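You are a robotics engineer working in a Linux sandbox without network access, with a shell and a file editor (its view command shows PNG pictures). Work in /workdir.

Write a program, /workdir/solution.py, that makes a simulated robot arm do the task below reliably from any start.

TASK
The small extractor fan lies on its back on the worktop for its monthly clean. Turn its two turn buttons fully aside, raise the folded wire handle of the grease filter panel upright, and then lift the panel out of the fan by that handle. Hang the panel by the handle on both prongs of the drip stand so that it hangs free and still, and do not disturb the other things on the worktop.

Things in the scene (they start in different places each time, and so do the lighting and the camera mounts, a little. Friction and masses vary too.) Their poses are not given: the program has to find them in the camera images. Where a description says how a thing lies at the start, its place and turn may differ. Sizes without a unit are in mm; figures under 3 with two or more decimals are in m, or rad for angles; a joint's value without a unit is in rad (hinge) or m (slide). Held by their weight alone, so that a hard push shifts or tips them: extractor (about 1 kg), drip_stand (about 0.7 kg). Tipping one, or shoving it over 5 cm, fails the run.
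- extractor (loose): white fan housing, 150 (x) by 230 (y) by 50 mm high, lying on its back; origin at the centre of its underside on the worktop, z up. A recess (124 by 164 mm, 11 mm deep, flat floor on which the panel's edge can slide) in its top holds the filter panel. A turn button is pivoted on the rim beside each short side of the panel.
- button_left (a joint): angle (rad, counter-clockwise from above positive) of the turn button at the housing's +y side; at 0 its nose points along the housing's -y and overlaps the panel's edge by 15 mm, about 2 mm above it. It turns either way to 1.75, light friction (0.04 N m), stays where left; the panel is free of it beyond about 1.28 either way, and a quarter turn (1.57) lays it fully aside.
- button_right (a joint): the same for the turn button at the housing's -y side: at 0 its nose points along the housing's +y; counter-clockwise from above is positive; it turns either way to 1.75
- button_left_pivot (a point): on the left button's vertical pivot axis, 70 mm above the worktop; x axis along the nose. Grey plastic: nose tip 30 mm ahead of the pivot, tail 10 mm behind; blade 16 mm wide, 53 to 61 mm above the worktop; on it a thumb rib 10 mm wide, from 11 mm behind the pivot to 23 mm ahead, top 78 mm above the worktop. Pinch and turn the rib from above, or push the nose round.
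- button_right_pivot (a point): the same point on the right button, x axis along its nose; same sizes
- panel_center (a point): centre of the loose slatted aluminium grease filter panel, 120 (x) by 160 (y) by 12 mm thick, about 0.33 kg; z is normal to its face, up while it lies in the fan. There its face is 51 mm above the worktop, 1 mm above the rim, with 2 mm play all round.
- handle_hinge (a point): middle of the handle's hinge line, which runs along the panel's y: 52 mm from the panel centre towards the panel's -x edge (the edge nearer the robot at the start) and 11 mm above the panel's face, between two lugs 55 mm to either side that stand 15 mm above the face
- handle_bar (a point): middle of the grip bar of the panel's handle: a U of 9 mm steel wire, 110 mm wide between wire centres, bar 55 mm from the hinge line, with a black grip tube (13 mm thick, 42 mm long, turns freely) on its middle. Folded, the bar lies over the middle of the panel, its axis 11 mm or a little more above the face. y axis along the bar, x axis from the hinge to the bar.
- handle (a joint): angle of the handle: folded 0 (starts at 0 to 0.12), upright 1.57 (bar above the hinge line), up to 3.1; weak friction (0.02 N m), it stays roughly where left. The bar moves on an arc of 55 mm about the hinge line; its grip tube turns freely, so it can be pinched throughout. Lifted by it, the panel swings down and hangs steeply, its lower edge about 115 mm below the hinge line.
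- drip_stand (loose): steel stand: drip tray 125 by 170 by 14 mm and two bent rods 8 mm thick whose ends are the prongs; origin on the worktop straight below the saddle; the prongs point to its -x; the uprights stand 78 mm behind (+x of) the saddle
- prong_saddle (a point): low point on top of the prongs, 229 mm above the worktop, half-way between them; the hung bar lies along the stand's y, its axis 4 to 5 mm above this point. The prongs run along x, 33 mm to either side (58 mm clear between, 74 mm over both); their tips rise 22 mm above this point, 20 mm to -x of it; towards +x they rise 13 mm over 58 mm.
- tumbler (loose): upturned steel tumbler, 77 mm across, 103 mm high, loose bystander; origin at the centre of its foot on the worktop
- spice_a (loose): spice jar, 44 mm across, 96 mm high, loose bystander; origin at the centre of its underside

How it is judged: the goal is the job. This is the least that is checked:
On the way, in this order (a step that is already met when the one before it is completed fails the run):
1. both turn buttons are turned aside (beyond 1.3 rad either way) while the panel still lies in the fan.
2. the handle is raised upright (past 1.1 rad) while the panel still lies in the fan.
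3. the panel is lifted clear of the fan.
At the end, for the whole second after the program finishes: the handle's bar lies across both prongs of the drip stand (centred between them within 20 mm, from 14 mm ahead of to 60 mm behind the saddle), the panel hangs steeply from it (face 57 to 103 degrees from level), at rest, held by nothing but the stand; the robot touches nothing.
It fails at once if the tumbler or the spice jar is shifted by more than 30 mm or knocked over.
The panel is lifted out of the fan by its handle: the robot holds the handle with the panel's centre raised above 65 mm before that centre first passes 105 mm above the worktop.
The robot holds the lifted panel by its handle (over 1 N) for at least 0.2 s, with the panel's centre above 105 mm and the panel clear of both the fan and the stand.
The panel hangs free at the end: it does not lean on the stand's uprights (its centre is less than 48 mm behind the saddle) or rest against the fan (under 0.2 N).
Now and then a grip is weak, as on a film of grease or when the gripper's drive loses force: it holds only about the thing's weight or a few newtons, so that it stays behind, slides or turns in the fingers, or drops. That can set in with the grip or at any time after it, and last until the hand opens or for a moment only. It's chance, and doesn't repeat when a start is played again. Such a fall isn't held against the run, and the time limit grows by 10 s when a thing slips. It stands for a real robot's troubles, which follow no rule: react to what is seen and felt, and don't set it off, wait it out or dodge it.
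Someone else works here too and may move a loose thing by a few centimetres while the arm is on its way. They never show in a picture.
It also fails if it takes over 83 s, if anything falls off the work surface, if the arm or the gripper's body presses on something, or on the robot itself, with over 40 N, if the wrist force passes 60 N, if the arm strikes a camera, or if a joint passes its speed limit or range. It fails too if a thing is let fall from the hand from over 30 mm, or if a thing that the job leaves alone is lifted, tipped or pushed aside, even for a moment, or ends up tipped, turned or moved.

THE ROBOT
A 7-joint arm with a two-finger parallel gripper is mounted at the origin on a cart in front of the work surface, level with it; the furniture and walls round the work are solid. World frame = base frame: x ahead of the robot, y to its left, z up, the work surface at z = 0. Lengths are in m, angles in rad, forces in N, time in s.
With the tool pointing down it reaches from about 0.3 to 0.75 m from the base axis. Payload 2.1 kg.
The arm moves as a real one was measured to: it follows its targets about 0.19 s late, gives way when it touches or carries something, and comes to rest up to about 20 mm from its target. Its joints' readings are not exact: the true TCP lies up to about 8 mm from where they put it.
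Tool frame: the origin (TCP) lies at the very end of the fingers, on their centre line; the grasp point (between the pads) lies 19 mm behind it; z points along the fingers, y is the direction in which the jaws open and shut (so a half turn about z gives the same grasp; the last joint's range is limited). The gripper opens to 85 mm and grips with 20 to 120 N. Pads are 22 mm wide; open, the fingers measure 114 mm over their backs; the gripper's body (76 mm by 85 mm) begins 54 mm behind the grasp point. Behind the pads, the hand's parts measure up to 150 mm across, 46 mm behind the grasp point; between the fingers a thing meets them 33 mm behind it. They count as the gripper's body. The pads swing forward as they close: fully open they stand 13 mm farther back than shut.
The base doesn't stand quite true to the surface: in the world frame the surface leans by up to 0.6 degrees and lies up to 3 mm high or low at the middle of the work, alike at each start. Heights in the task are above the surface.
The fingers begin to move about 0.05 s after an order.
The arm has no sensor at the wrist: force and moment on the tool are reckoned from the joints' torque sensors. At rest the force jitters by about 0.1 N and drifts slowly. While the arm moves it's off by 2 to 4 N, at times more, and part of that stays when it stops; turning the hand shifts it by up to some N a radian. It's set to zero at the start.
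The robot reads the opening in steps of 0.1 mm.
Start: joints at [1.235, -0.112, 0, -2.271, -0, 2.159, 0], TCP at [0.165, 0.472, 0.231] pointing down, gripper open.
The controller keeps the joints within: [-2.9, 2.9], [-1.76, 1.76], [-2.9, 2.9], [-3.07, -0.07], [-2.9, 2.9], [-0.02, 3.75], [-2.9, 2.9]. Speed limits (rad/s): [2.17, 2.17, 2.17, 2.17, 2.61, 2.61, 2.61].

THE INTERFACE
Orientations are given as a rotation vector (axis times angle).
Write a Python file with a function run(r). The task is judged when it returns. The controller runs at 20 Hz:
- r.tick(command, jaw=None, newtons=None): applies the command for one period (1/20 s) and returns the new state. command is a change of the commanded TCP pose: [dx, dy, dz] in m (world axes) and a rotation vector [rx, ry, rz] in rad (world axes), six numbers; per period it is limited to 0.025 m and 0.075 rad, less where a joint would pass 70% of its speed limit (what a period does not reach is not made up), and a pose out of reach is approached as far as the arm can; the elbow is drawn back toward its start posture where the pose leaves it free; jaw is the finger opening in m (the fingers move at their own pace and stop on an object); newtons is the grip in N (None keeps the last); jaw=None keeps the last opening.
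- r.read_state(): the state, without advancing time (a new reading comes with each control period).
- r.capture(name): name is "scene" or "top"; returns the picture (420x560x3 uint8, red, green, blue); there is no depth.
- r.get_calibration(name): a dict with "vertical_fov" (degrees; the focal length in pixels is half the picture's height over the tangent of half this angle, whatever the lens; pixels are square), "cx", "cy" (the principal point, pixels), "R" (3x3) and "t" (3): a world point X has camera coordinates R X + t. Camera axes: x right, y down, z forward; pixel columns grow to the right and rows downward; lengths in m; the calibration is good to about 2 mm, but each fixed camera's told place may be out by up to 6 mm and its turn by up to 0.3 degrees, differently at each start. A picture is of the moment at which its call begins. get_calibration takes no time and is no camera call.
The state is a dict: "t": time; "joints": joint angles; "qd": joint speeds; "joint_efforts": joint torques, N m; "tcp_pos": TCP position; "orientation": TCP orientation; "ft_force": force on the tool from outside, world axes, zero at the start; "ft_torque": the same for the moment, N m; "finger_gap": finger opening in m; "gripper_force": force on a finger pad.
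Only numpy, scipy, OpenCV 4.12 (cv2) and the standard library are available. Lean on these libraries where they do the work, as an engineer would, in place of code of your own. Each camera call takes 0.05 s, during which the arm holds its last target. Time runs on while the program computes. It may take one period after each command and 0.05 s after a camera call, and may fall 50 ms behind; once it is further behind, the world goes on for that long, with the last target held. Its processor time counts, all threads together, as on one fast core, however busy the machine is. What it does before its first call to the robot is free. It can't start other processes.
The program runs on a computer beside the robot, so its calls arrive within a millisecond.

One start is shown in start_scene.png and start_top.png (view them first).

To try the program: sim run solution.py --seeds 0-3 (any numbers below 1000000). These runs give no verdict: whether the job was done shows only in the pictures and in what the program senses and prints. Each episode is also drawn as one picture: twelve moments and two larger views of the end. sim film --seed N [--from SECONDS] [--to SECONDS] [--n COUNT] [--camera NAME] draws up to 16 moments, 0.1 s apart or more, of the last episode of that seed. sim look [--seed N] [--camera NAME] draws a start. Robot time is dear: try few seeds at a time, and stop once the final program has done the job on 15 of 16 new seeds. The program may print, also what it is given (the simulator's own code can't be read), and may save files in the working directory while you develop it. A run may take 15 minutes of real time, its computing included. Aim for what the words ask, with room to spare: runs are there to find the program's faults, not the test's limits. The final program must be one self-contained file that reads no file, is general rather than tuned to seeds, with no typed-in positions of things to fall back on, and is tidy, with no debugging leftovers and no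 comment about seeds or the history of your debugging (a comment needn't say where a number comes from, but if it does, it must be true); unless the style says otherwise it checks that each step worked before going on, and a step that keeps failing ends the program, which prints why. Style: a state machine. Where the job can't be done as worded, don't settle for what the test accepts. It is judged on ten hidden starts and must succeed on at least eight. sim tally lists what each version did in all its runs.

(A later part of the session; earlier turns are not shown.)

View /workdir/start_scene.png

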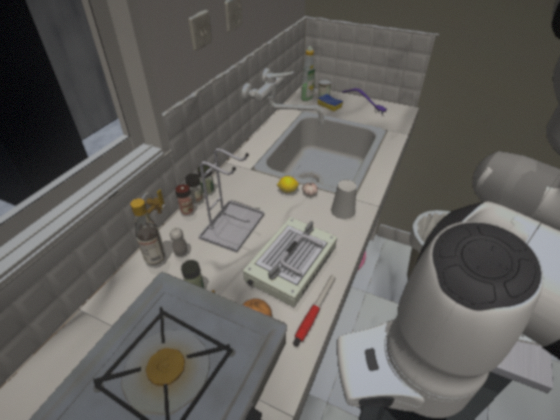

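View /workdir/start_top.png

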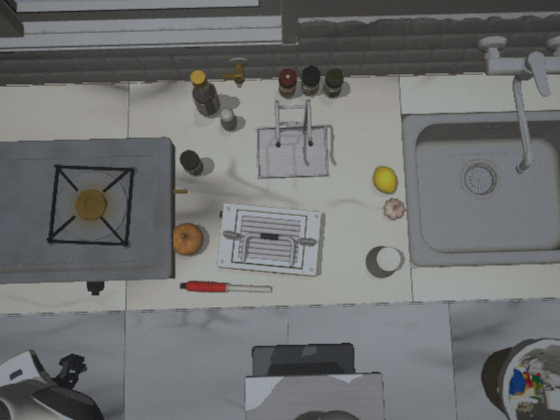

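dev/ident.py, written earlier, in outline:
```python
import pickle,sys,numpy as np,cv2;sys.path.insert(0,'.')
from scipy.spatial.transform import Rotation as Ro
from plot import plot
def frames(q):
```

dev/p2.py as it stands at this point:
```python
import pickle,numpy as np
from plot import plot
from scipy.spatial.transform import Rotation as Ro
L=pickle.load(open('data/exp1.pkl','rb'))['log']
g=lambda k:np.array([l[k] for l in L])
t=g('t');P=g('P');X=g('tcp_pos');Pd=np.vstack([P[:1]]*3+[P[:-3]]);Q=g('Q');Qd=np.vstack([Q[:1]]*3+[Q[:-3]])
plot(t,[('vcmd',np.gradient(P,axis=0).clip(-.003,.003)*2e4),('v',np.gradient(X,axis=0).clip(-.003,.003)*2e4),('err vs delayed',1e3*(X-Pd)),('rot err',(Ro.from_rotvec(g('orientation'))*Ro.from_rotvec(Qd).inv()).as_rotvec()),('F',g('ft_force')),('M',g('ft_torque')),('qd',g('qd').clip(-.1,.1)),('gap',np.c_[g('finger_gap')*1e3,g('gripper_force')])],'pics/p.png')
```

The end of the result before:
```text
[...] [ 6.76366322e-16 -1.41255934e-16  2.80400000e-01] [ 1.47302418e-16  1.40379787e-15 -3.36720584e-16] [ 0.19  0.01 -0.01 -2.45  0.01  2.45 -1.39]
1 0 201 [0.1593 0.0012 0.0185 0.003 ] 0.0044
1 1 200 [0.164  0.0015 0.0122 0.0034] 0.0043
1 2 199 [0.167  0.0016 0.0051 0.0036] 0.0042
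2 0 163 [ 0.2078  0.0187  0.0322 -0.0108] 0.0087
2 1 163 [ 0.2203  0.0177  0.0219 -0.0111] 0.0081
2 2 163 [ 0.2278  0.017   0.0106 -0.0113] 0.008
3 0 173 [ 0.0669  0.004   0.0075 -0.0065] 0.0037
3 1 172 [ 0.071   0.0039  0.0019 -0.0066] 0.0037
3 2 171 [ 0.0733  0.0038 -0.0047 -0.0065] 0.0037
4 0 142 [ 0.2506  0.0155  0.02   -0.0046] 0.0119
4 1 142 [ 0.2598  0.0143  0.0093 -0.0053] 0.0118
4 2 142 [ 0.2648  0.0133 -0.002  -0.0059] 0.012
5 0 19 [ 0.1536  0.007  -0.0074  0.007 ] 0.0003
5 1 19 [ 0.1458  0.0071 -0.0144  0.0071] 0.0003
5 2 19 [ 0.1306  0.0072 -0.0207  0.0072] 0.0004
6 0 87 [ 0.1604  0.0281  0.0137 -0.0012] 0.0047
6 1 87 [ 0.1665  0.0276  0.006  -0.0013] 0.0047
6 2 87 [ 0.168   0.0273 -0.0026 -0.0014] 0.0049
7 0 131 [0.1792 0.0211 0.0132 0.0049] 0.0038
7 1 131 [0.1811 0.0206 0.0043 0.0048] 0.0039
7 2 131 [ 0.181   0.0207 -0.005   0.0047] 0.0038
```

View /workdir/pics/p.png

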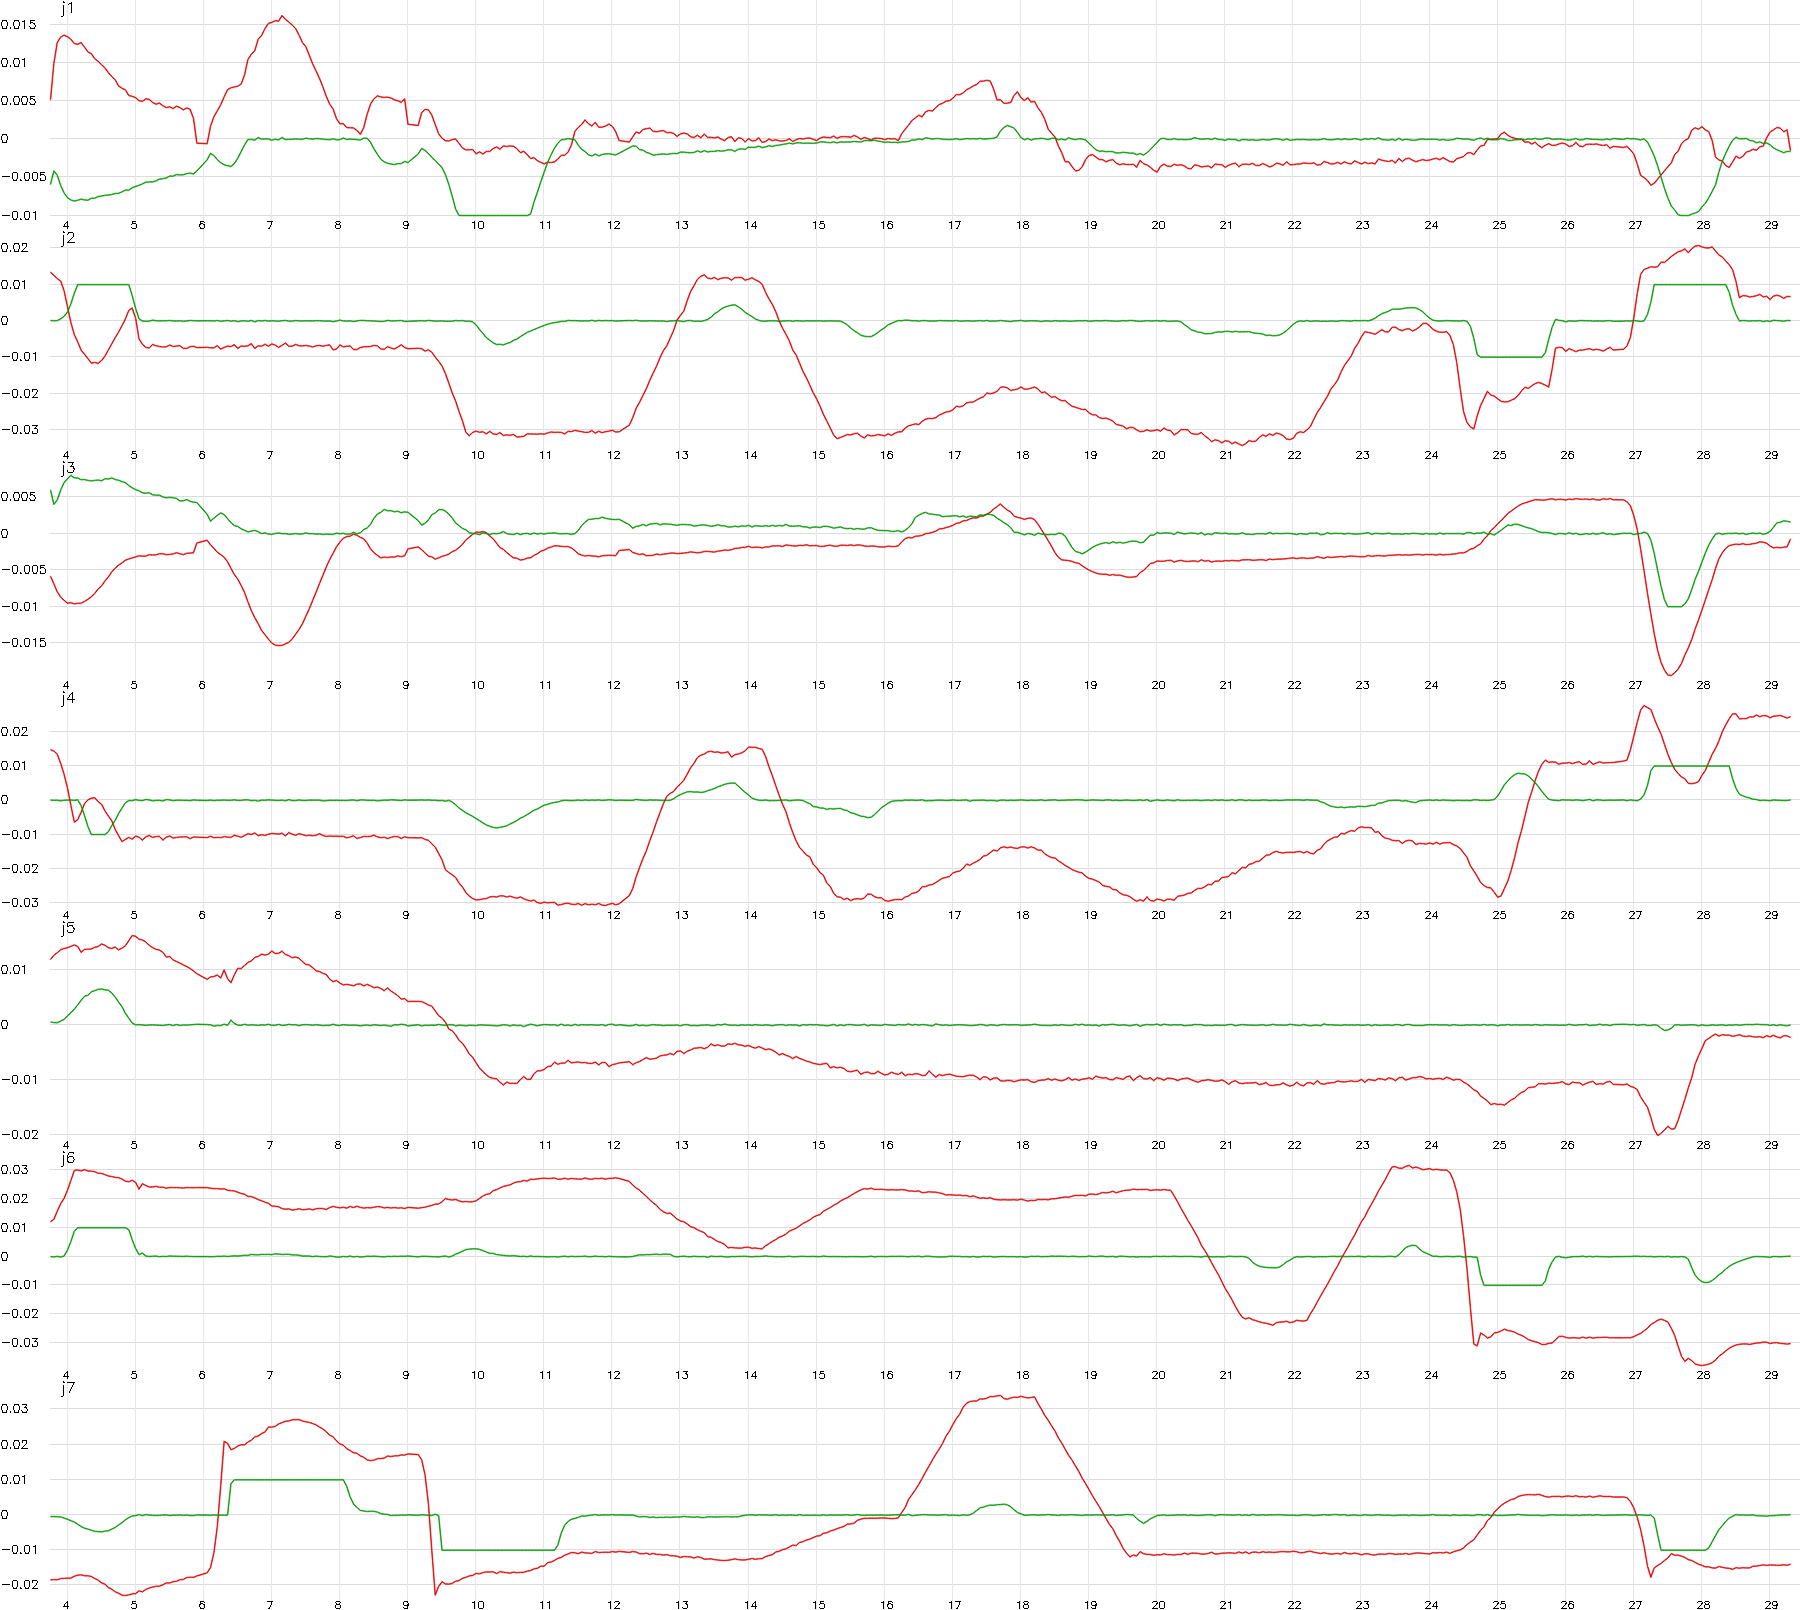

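```bash
cd /workdir; cat > dev/ident2.py <<'E'
from ident import *
L=pickle.load(open('data/exp1.pkl','rb'))['log'][70:]
L2=pickle.load(open('data/r_0.06124.pkl','rb'))['log'][70:]
E=[np.r_[l['P']-l['tcp_pos'],(Ro.from_rotvec(l['Q'])*Ro.from_rotvec(l['orientation']).inv()).as_rotvec()] for l in L]+[np.r_[l['ref']+l['trim'][:3]-l['tcp_pos'],(l['err']+l['trim'])[3:]] for l in L2]
t=np.r_[[l['t'] for l in L],[l['t']+30 for l in L2]];L=L+L2
J=np.array([jac(l['joints'],l['tcp_pos']) for l in L]);D=np.array([np.linalg.pinv(j)@e for j,e in zip(J,E)])
V=np.array([l['qd'] for l in L]);A=np.gradient(V,t,axis=0)
Kq=np.diag([40,30,50,25,35,25,10.]);Dq=np.diag([4,6,5,5,3,2,1.])
for ee in(.107,.2804):
  Jf=np.array([jac(l['joints'],(frames(l['joints'])[-1]@[0,0,ee,1])[:3]) for l in L])
  for kx in(200,300,400,500,750,1000):
    K=Kq+np.einsum('nij,i,nik->njk',Jf,np.r_[[kx]*3,[15]*3],Jf);B=Dq+np.einsum('nij,i,nik->njk',Jf,np.r_[[37]*3,[2]*3],Jf)
    T=np.einsum('njk,nk->nj',K,D);KV=np.einsum('njk,nk->nj',K,V);BV=np.einsum('njk,nk->nj',B,V)
    for j in(1,3,5):
        m=(abs(V[:,j])>.01)&(t<72)&(abs(V).max(1)<.35)
        X=np.c_[np.sign(V[:,j]),t*0+1,KV[:,j],BV[:,j],A[:,[1,3,5]]];c=np.linalg.lstsq(X[m],T[m,j],rcond=None)[0];print(ee,kx,j+1,m.sum(),c.round(3),((X[m]@c-T[m,j]).std()/c[0]).round(3))
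E
python3 dev/ident2.py
```

```text
0.107 200 2 362 [ 0.965 -0.787 -0.235  2.109  2.19  -0.803 -0.22 ] 0.396
0.107 200 4 271 [ 0.683  0.213 -0.711  4.661 -0.718  1.638  0.36 ] 0.421
0.107 200 6 236 [ 0.836  0.099  0.171 -0.293 -0.172  0.207  0.385] 0.294
0.107 300 2 362 [ 1.05  -0.94  -0.129  2.027  2.696 -1.031 -0.217] 0.409
0.107 300 4 271 [ 0.754  0.294 -0.047  1.565 -1.191  2.128  0.523] 0.485
0.107 300 6 236 [ 0.823  0.115  0.166 -0.265 -0.266  0.303  0.402] 0.291
0.107 400 2 362 [ 1.196 -1.1    0.017  1.292  3.199 -1.27  -0.224] 0.436
0.107 400 4 271 [ 0.871  0.392  0.065  0.997 -1.554  2.57   0.588] 0.523
0.107 400 6 236 [ 0.817  0.132  0.121  0.19  -0.367  0.406  0.424] 0.289
0.107 500 2 362 [ 1.35  -1.262  0.08   0.937  3.703 -1.517 -0.234] 0.461
0.107 500 4 271 [ 0.989  0.49   0.106  0.792 -1.908  3.009  0.65 ] 0.553
0.107 500 6 236 [ 0.824  0.124 -0.603  7.881 -0.526  0.359  0.455] 0.265
0.107 750 2 362 [ 1.739 -1.667  0.143  0.49   4.964 -2.14  -0.262] 0.508
0.107 750 4 271 [ 1.288  0.737  0.144  0.605 -2.785  4.106  0.805] 0.605
0.107 750 6 236 [ 0.729  0.174  0.114  0.075 -0.671  0.627  0.454] 0.357
0.107 1000 2 362 [ 2.131 -2.074  0.168  0.226  6.225 -2.767 -0.291] 0.541
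0.107 1000 4 271 [ 1.587  0.984  0.159  0.541 -3.66   5.202  0.959] 0.639
0.107 1000 6 236 [ 0.692  0.214  0.144 -0.334 -0.9    0.862  0.493] 0.443
0.2804 200 2 362 [ 0.792 -0.795 -0.146  1.636  2.341 -1.228 -0.379] 0.498
0.2804 200 4 271 [ 0.815  0.314 -0.419  3.048 -1.07   2.324  0.623] 0.522
0.2804 200 6 236 [ 1.033  0.085  0.196 -0.606 -0.31   0.274  0.491] 0.254
0.2804 300 2 362 [ 0.796 -0.957 -0.016  1.265  2.928 -1.681 -0.462] 0.586
0.2804 300 4 271 [ 0.972  0.444 -0.168  2.316 -1.668  3.174  0.995] 0.544
0.2804 300 6 236 [ 1.114  0.098  0.209 -0.809 -0.482  0.464  0.576] 0.269
0.2804 400 2 362 [ 0.856 -1.122  0.08   0.786  3.508 -2.142 -0.552] 0.669
0.2804 400 4 271 [ 1.155  0.588 -0.041  1.782 -2.217  3.98   1.254] 0.569
0.2804 400 6 236 [ 1.203  0.115  0.218 -0.995 -0.655  0.671  0.663] 0.294
0.2804 500 2 362 [ 0.923 -1.289  0.12   0.555  4.089 -2.608 -0.645] 0.745
0.2804 500 4 271 [ 1.34   0.733  0.011  1.587 -2.753  4.78   1.502] 0.589
0.2804 500 6 236 [ 1.293  0.115 -0.064  2.271 -0.886  0.807  0.772] 0.321
0.2804 750 2 362 [ 1.093 -1.706  0.161  0.259  5.542 -3.778 -0.877] 0.902
0.2804 750 4 271 [ 1.806  1.098  0.064  1.466 -4.082  6.775  2.111] 0.623
0.2804 750 6 236 [ 1.46   0.144  0.109  0.258 -1.291  1.234  0.962] 0.409
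0.2804 1000 2 362 [ 1.265 -2.123  0.178  0.078  6.995 -4.949 -1.11 ] 1.02
0.2804 1000 4 271 [ 2.274  1.464  0.086  1.496 -5.407  8.769  2.716] 0.643
0.2804 1000 6 236 [ 1.656  0.175  0.134 -0.116 -1.724  1.691  1.172] 0.48
```

```bash
cd /workdir; sed -i '/^Kq=/,$d' dev/ident2.py; cat >> dev/ident2.py <<'E'
np.set_printoptions(suppress=True,linewidth=200)
P=[1,3,5];rows=[]
for j in P:
  for name,sel in(('exp',t<30),('run',(t>35)&(t<72)),('all',(t<30)|(t>35)&(t<72))):
    m=(abs(V[:,j])>.01)&sel&(abs(V[:,P]).max(1)<.5)
    X=np.c_[np.sign(V[:,j]),t<30,t>30,D[:,[k for k in P if k!=j]],V[:,P],A[:,P]];c=np.linalg.lstsq(X[m],D[m,j],rcond=None)[0];print(j+1,name,m.sum(),c.round(4),((X[m]@c-D[m,j]).std()/c[0]).round(3))
  rows.append(('j%d'%(j+1),np.c_[D[:,j]-X[:,1:]@c[1:],V[:,j].clip(-.03,.03)*.3].clip(-.04,.04)))
plot(t,rows,'pics/p.png',H=400)
E
python3 dev/ident2.py
```

View /workdir/pics/p.png

```text
2 exp 153 [ 0.0071 -0.0075  0.      0.7582  0.2962  0.1956 -0.1307 -0.0636  0.0233 -0.01   -0.0033] 0.259
2 run 292 [ 0.0055 -0.     -0.0067  0.8438  0.3767  0.1759 -0.1241 -0.0762  0.0214 -0.0138 -0.0036] 0.647
2 all 445 [ 0.0061 -0.0073 -0.0069  0.8151  0.3492  0.1778 -0.1241 -0.0659  0.0218 -0.0118 -0.0033] 0.545
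4 exp 131 [ 0.0065  0.0036 -0.      0.6497 -0.3484 -0.092   0.161   0.0471 -0.0115  0.0155  0.004 ] 0.131
4 run 226 [ 0.0054 -0.      0.0018  0.6403 -0.3614 -0.0935  0.1549  0.0607 -0.0093  0.0178  0.0044] 0.522
4 all 357 [ 0.0053  0.0033  0.0019  0.6453 -0.362  -0.0928  0.1617  0.0561 -0.0101  0.0165  0.0049] 0.487
6 exp 80 [ 0.0125  0.0051  0.      1.0199 -1.0924 -0.1109  0.1106  0.0863 -0.0053  0.0076  0.0008] 0.082
6 run 196 [ 0.015  -0.      0.0018  0.8484 -1.075  -0.1351  0.1127  0.1604 -0.0119  0.0095  0.0094] 0.324
6 all 276 [ 0.0153  0.0021  0.0021  0.7715 -0.99   -0.1393  0.1601  0.1749 -0.0101  0.009   0.0098] 0.318
```

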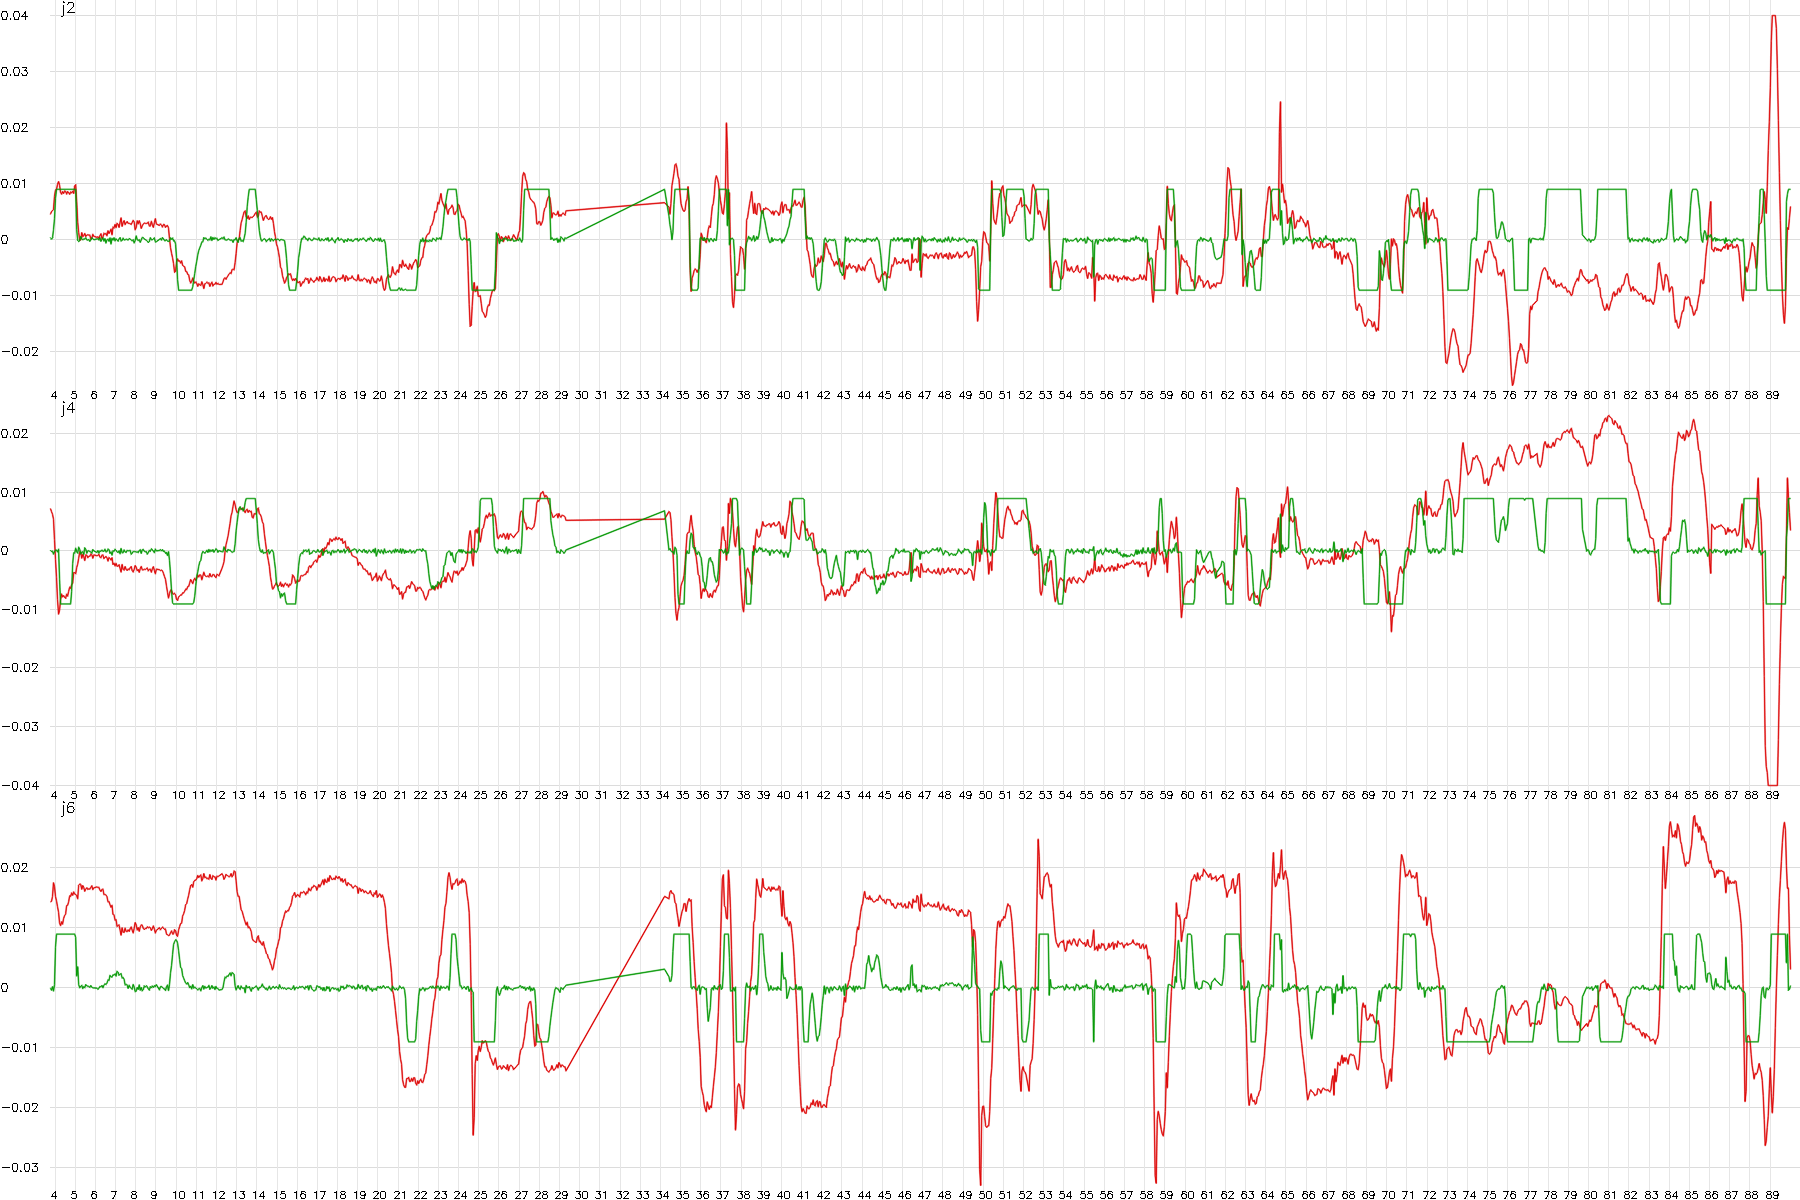

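```bash
cd /workdir; cat > dev/armsim.py <<'E'
from ident import *
Kq=np.diag([40,30,50,25,35,25,10.]);Dq=np.diag([4,6,5,5,3,2,1.])
MS=[4.97,.65,3.23,3.59,1.23,1.67,1.75];CM=[(0,0,-.05),(0,-.03,0),(.028,.039,-.067),(-.053,.104,.027),(-.012,.041,-.038),(.06,-.014,-.01),(0,0,.12)]
Q0=np.array([0,-.112,0,-2.271,0,2.159,0])
def fk(q):
    T=frames(q)[-1];return (T@[0,0,.2804,1])[:3],Ro.from_matrix(T[:3,:3])
def jj(F,p):
    Z=F[:,:3,2];return np.vstack([np.cross(Z,p-F[:,:3,3]).T,Z.T])
PAR=np.array([500,15,37,2,.055,.7,1.0,.6,1.0,.6,.8,.45,.15,.8])
class Sim:
    def __init__(s,q,par=PAR,qt=None):
        s.q=q.copy();s.v=q*0;s.qt=q.copy() if qt is None else qt;s.P,s.Q=fk(s.qt);s.h=[s.qt.copy()]*4;s.t=0;s.par=par;s.load=0
    def read_state(s):
        p,R=fk(s.q);return dict(t=s.t,joints=s.q.copy(),qd=s.v.copy(),tcp_pos=p,orientation=R.as_rotvec(),ft_force=np.zeros(3),finger_gap=.05,gripper_force=0)
    def tick(s,c,jaw=None,n=None):
        s.P=s.P+c[:3];s.Q=Ro.from_rotvec(c[3:])*s.Q
        for k in range(2):
            F=np.array(frames(s.qt));p=(F[-1]@[0,0,.2804,1])[:3];J=jj(F,p);Ji=np.linalg.pinv(J);z=np.zeros(7);z[2]=-.05*s.qt[2]*(k==0)
            s.qt=s.qt+Ji@np.r_[s.P-p,(s.Q*Ro.from_matrix(F[-1,:3,:3].T)).as_rotvec()]+z-Ji@J@z
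        s.h=s.h[1:]+[s.qt.copy()];a=s.par
        F=np.array(frames(s.q));J=jj(F,(F[-1]@[0,0,.107,1])[:3])
        K=Kq+J.T*np.repeat(a[:2],3)@J;B=Dq+J.T*np.repeat(a[2:4],3)@J;M=np.eye(7)*abs(a[12])*np.array([1,1,1,1,.4,.4,.4])
        for i in range(7):
            j=jj(F,(F[i]@[*CM[i],1])[:3]);j[:,i+1:]=0;M=M+j.T*np.repeat([MS[i],.012],3)@j
        f=abs(a[5:12]);h=.01;ext=J[2]*-s.load;ext[1]+=a[13];A=M+h*B;H=np.array(s.h)
        for k in range(5):
            u=np.clip(2+((k+1)*h-a[4])/.05,0,2.999);i=int(u);qt=H[i]+(u-i)*(H[i+1]-H[i])
            b=M@s.v+h*(K@(qt-s.q)+ext);v=s.v.copy()
            for it in range(10):
                for j in range(7):
                    r=b[j]-A[j]@v+A[j,j]*v[j];v[j]=(r-max(-h*f[j],min(h*f[j],r)))/A[j,j]
            s.v=v;s.q=s.q+h*v
        s.t+=.05;return s.read_state()
if __name__=='__main__':
    from scipy.optimize import least_squares
    from multiprocessing import Pool
    L=pickle.load(open('data/exp1.pkl','rb'))['log']
    def res(par):
        s=Sim(L[0]['joints'],par*PAR);o=[];t=L[0]['t']-.05
        for l in L:
            for k in range(round((l['t']-t)/.05)-1):s.tick(np.zeros(6))
            t=l['t'];st=s.tick(np.r_[l['P']-s.P,(Ro.from_rotvec(l['Q'])*s.Q.inv()).as_rotvec()])
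            o.append(np.r_[1e3*(st['tcp_pos']-l['tcp_pos']),200*(Ro.from_rotvec(st['orientation'])*Ro.from_rotvec(l['orientation']).inv()).as_rotvec()])
        return np.r_[np.ravel(o),6*(par-1)]
    x=np.ones(len(PAR));pool=Pool(4)
    for it in range(7):
        R=np.array(pool.map(res,[x]+[x+.04*e for e in np.eye(len(x))]));print(R[0].std().round(3),(x*PAR).round(3).tolist(),flush=True)
        x=x-.8*np.linalg.lstsq((R[1:]-R[0]).T/.04,R[0],rcond=None)[0].clip(-.4,.4)
E
time OMP_NUM_THREADS=1 python3 dev/armsim.py
```

```text
2.254 [500.0, 15.0, 37.0, 2.0, 0.055, 0.7, 1.0, 0.6, 1.0, 0.6, 0.8, 0.45, 0.15, 0.8]
1.098 [340.0, 10.2, 36.324, 1.36, 0.068, 0.924, 0.948, 0.618, 0.743, 0.408, 0.735, 0.306, 0.102, 0.774]
0.867 [311.086, 8.231, 31.311, 1.172, 0.079, 0.997, 0.974, 0.652, 0.781, 0.395, 0.74, 0.296, 0.054, 0.793]
0.858 [311.233, 7.945, 30.597, 1.119, 0.082, 1.02, 0.983, 0.666, 0.795, 0.396, 0.74, 0.293, 0.032, 0.805]
0.858 [312.4, 7.833, 30.222, 1.085, 0.083, 1.031, 0.985, 0.676, 0.8, 0.398, 0.739, 0.291, 0.021, 0.809]
0.857 [312.976, 7.832, 30.008, 1.073, 0.084, 1.035, 0.986, 0.682, 0.802, 0.4, 0.739, 0.29, 0.016, 0.81]
0.857 [313.112, 7.855, 29.883, 1.07, 0.084, 1.037, 0.986, 0.684, 0.802, 0.402, 0.739, 0.291, 0.013, 0.811]

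real	0m35.516s
user	2m8.000s
sys	0m0.128s
```

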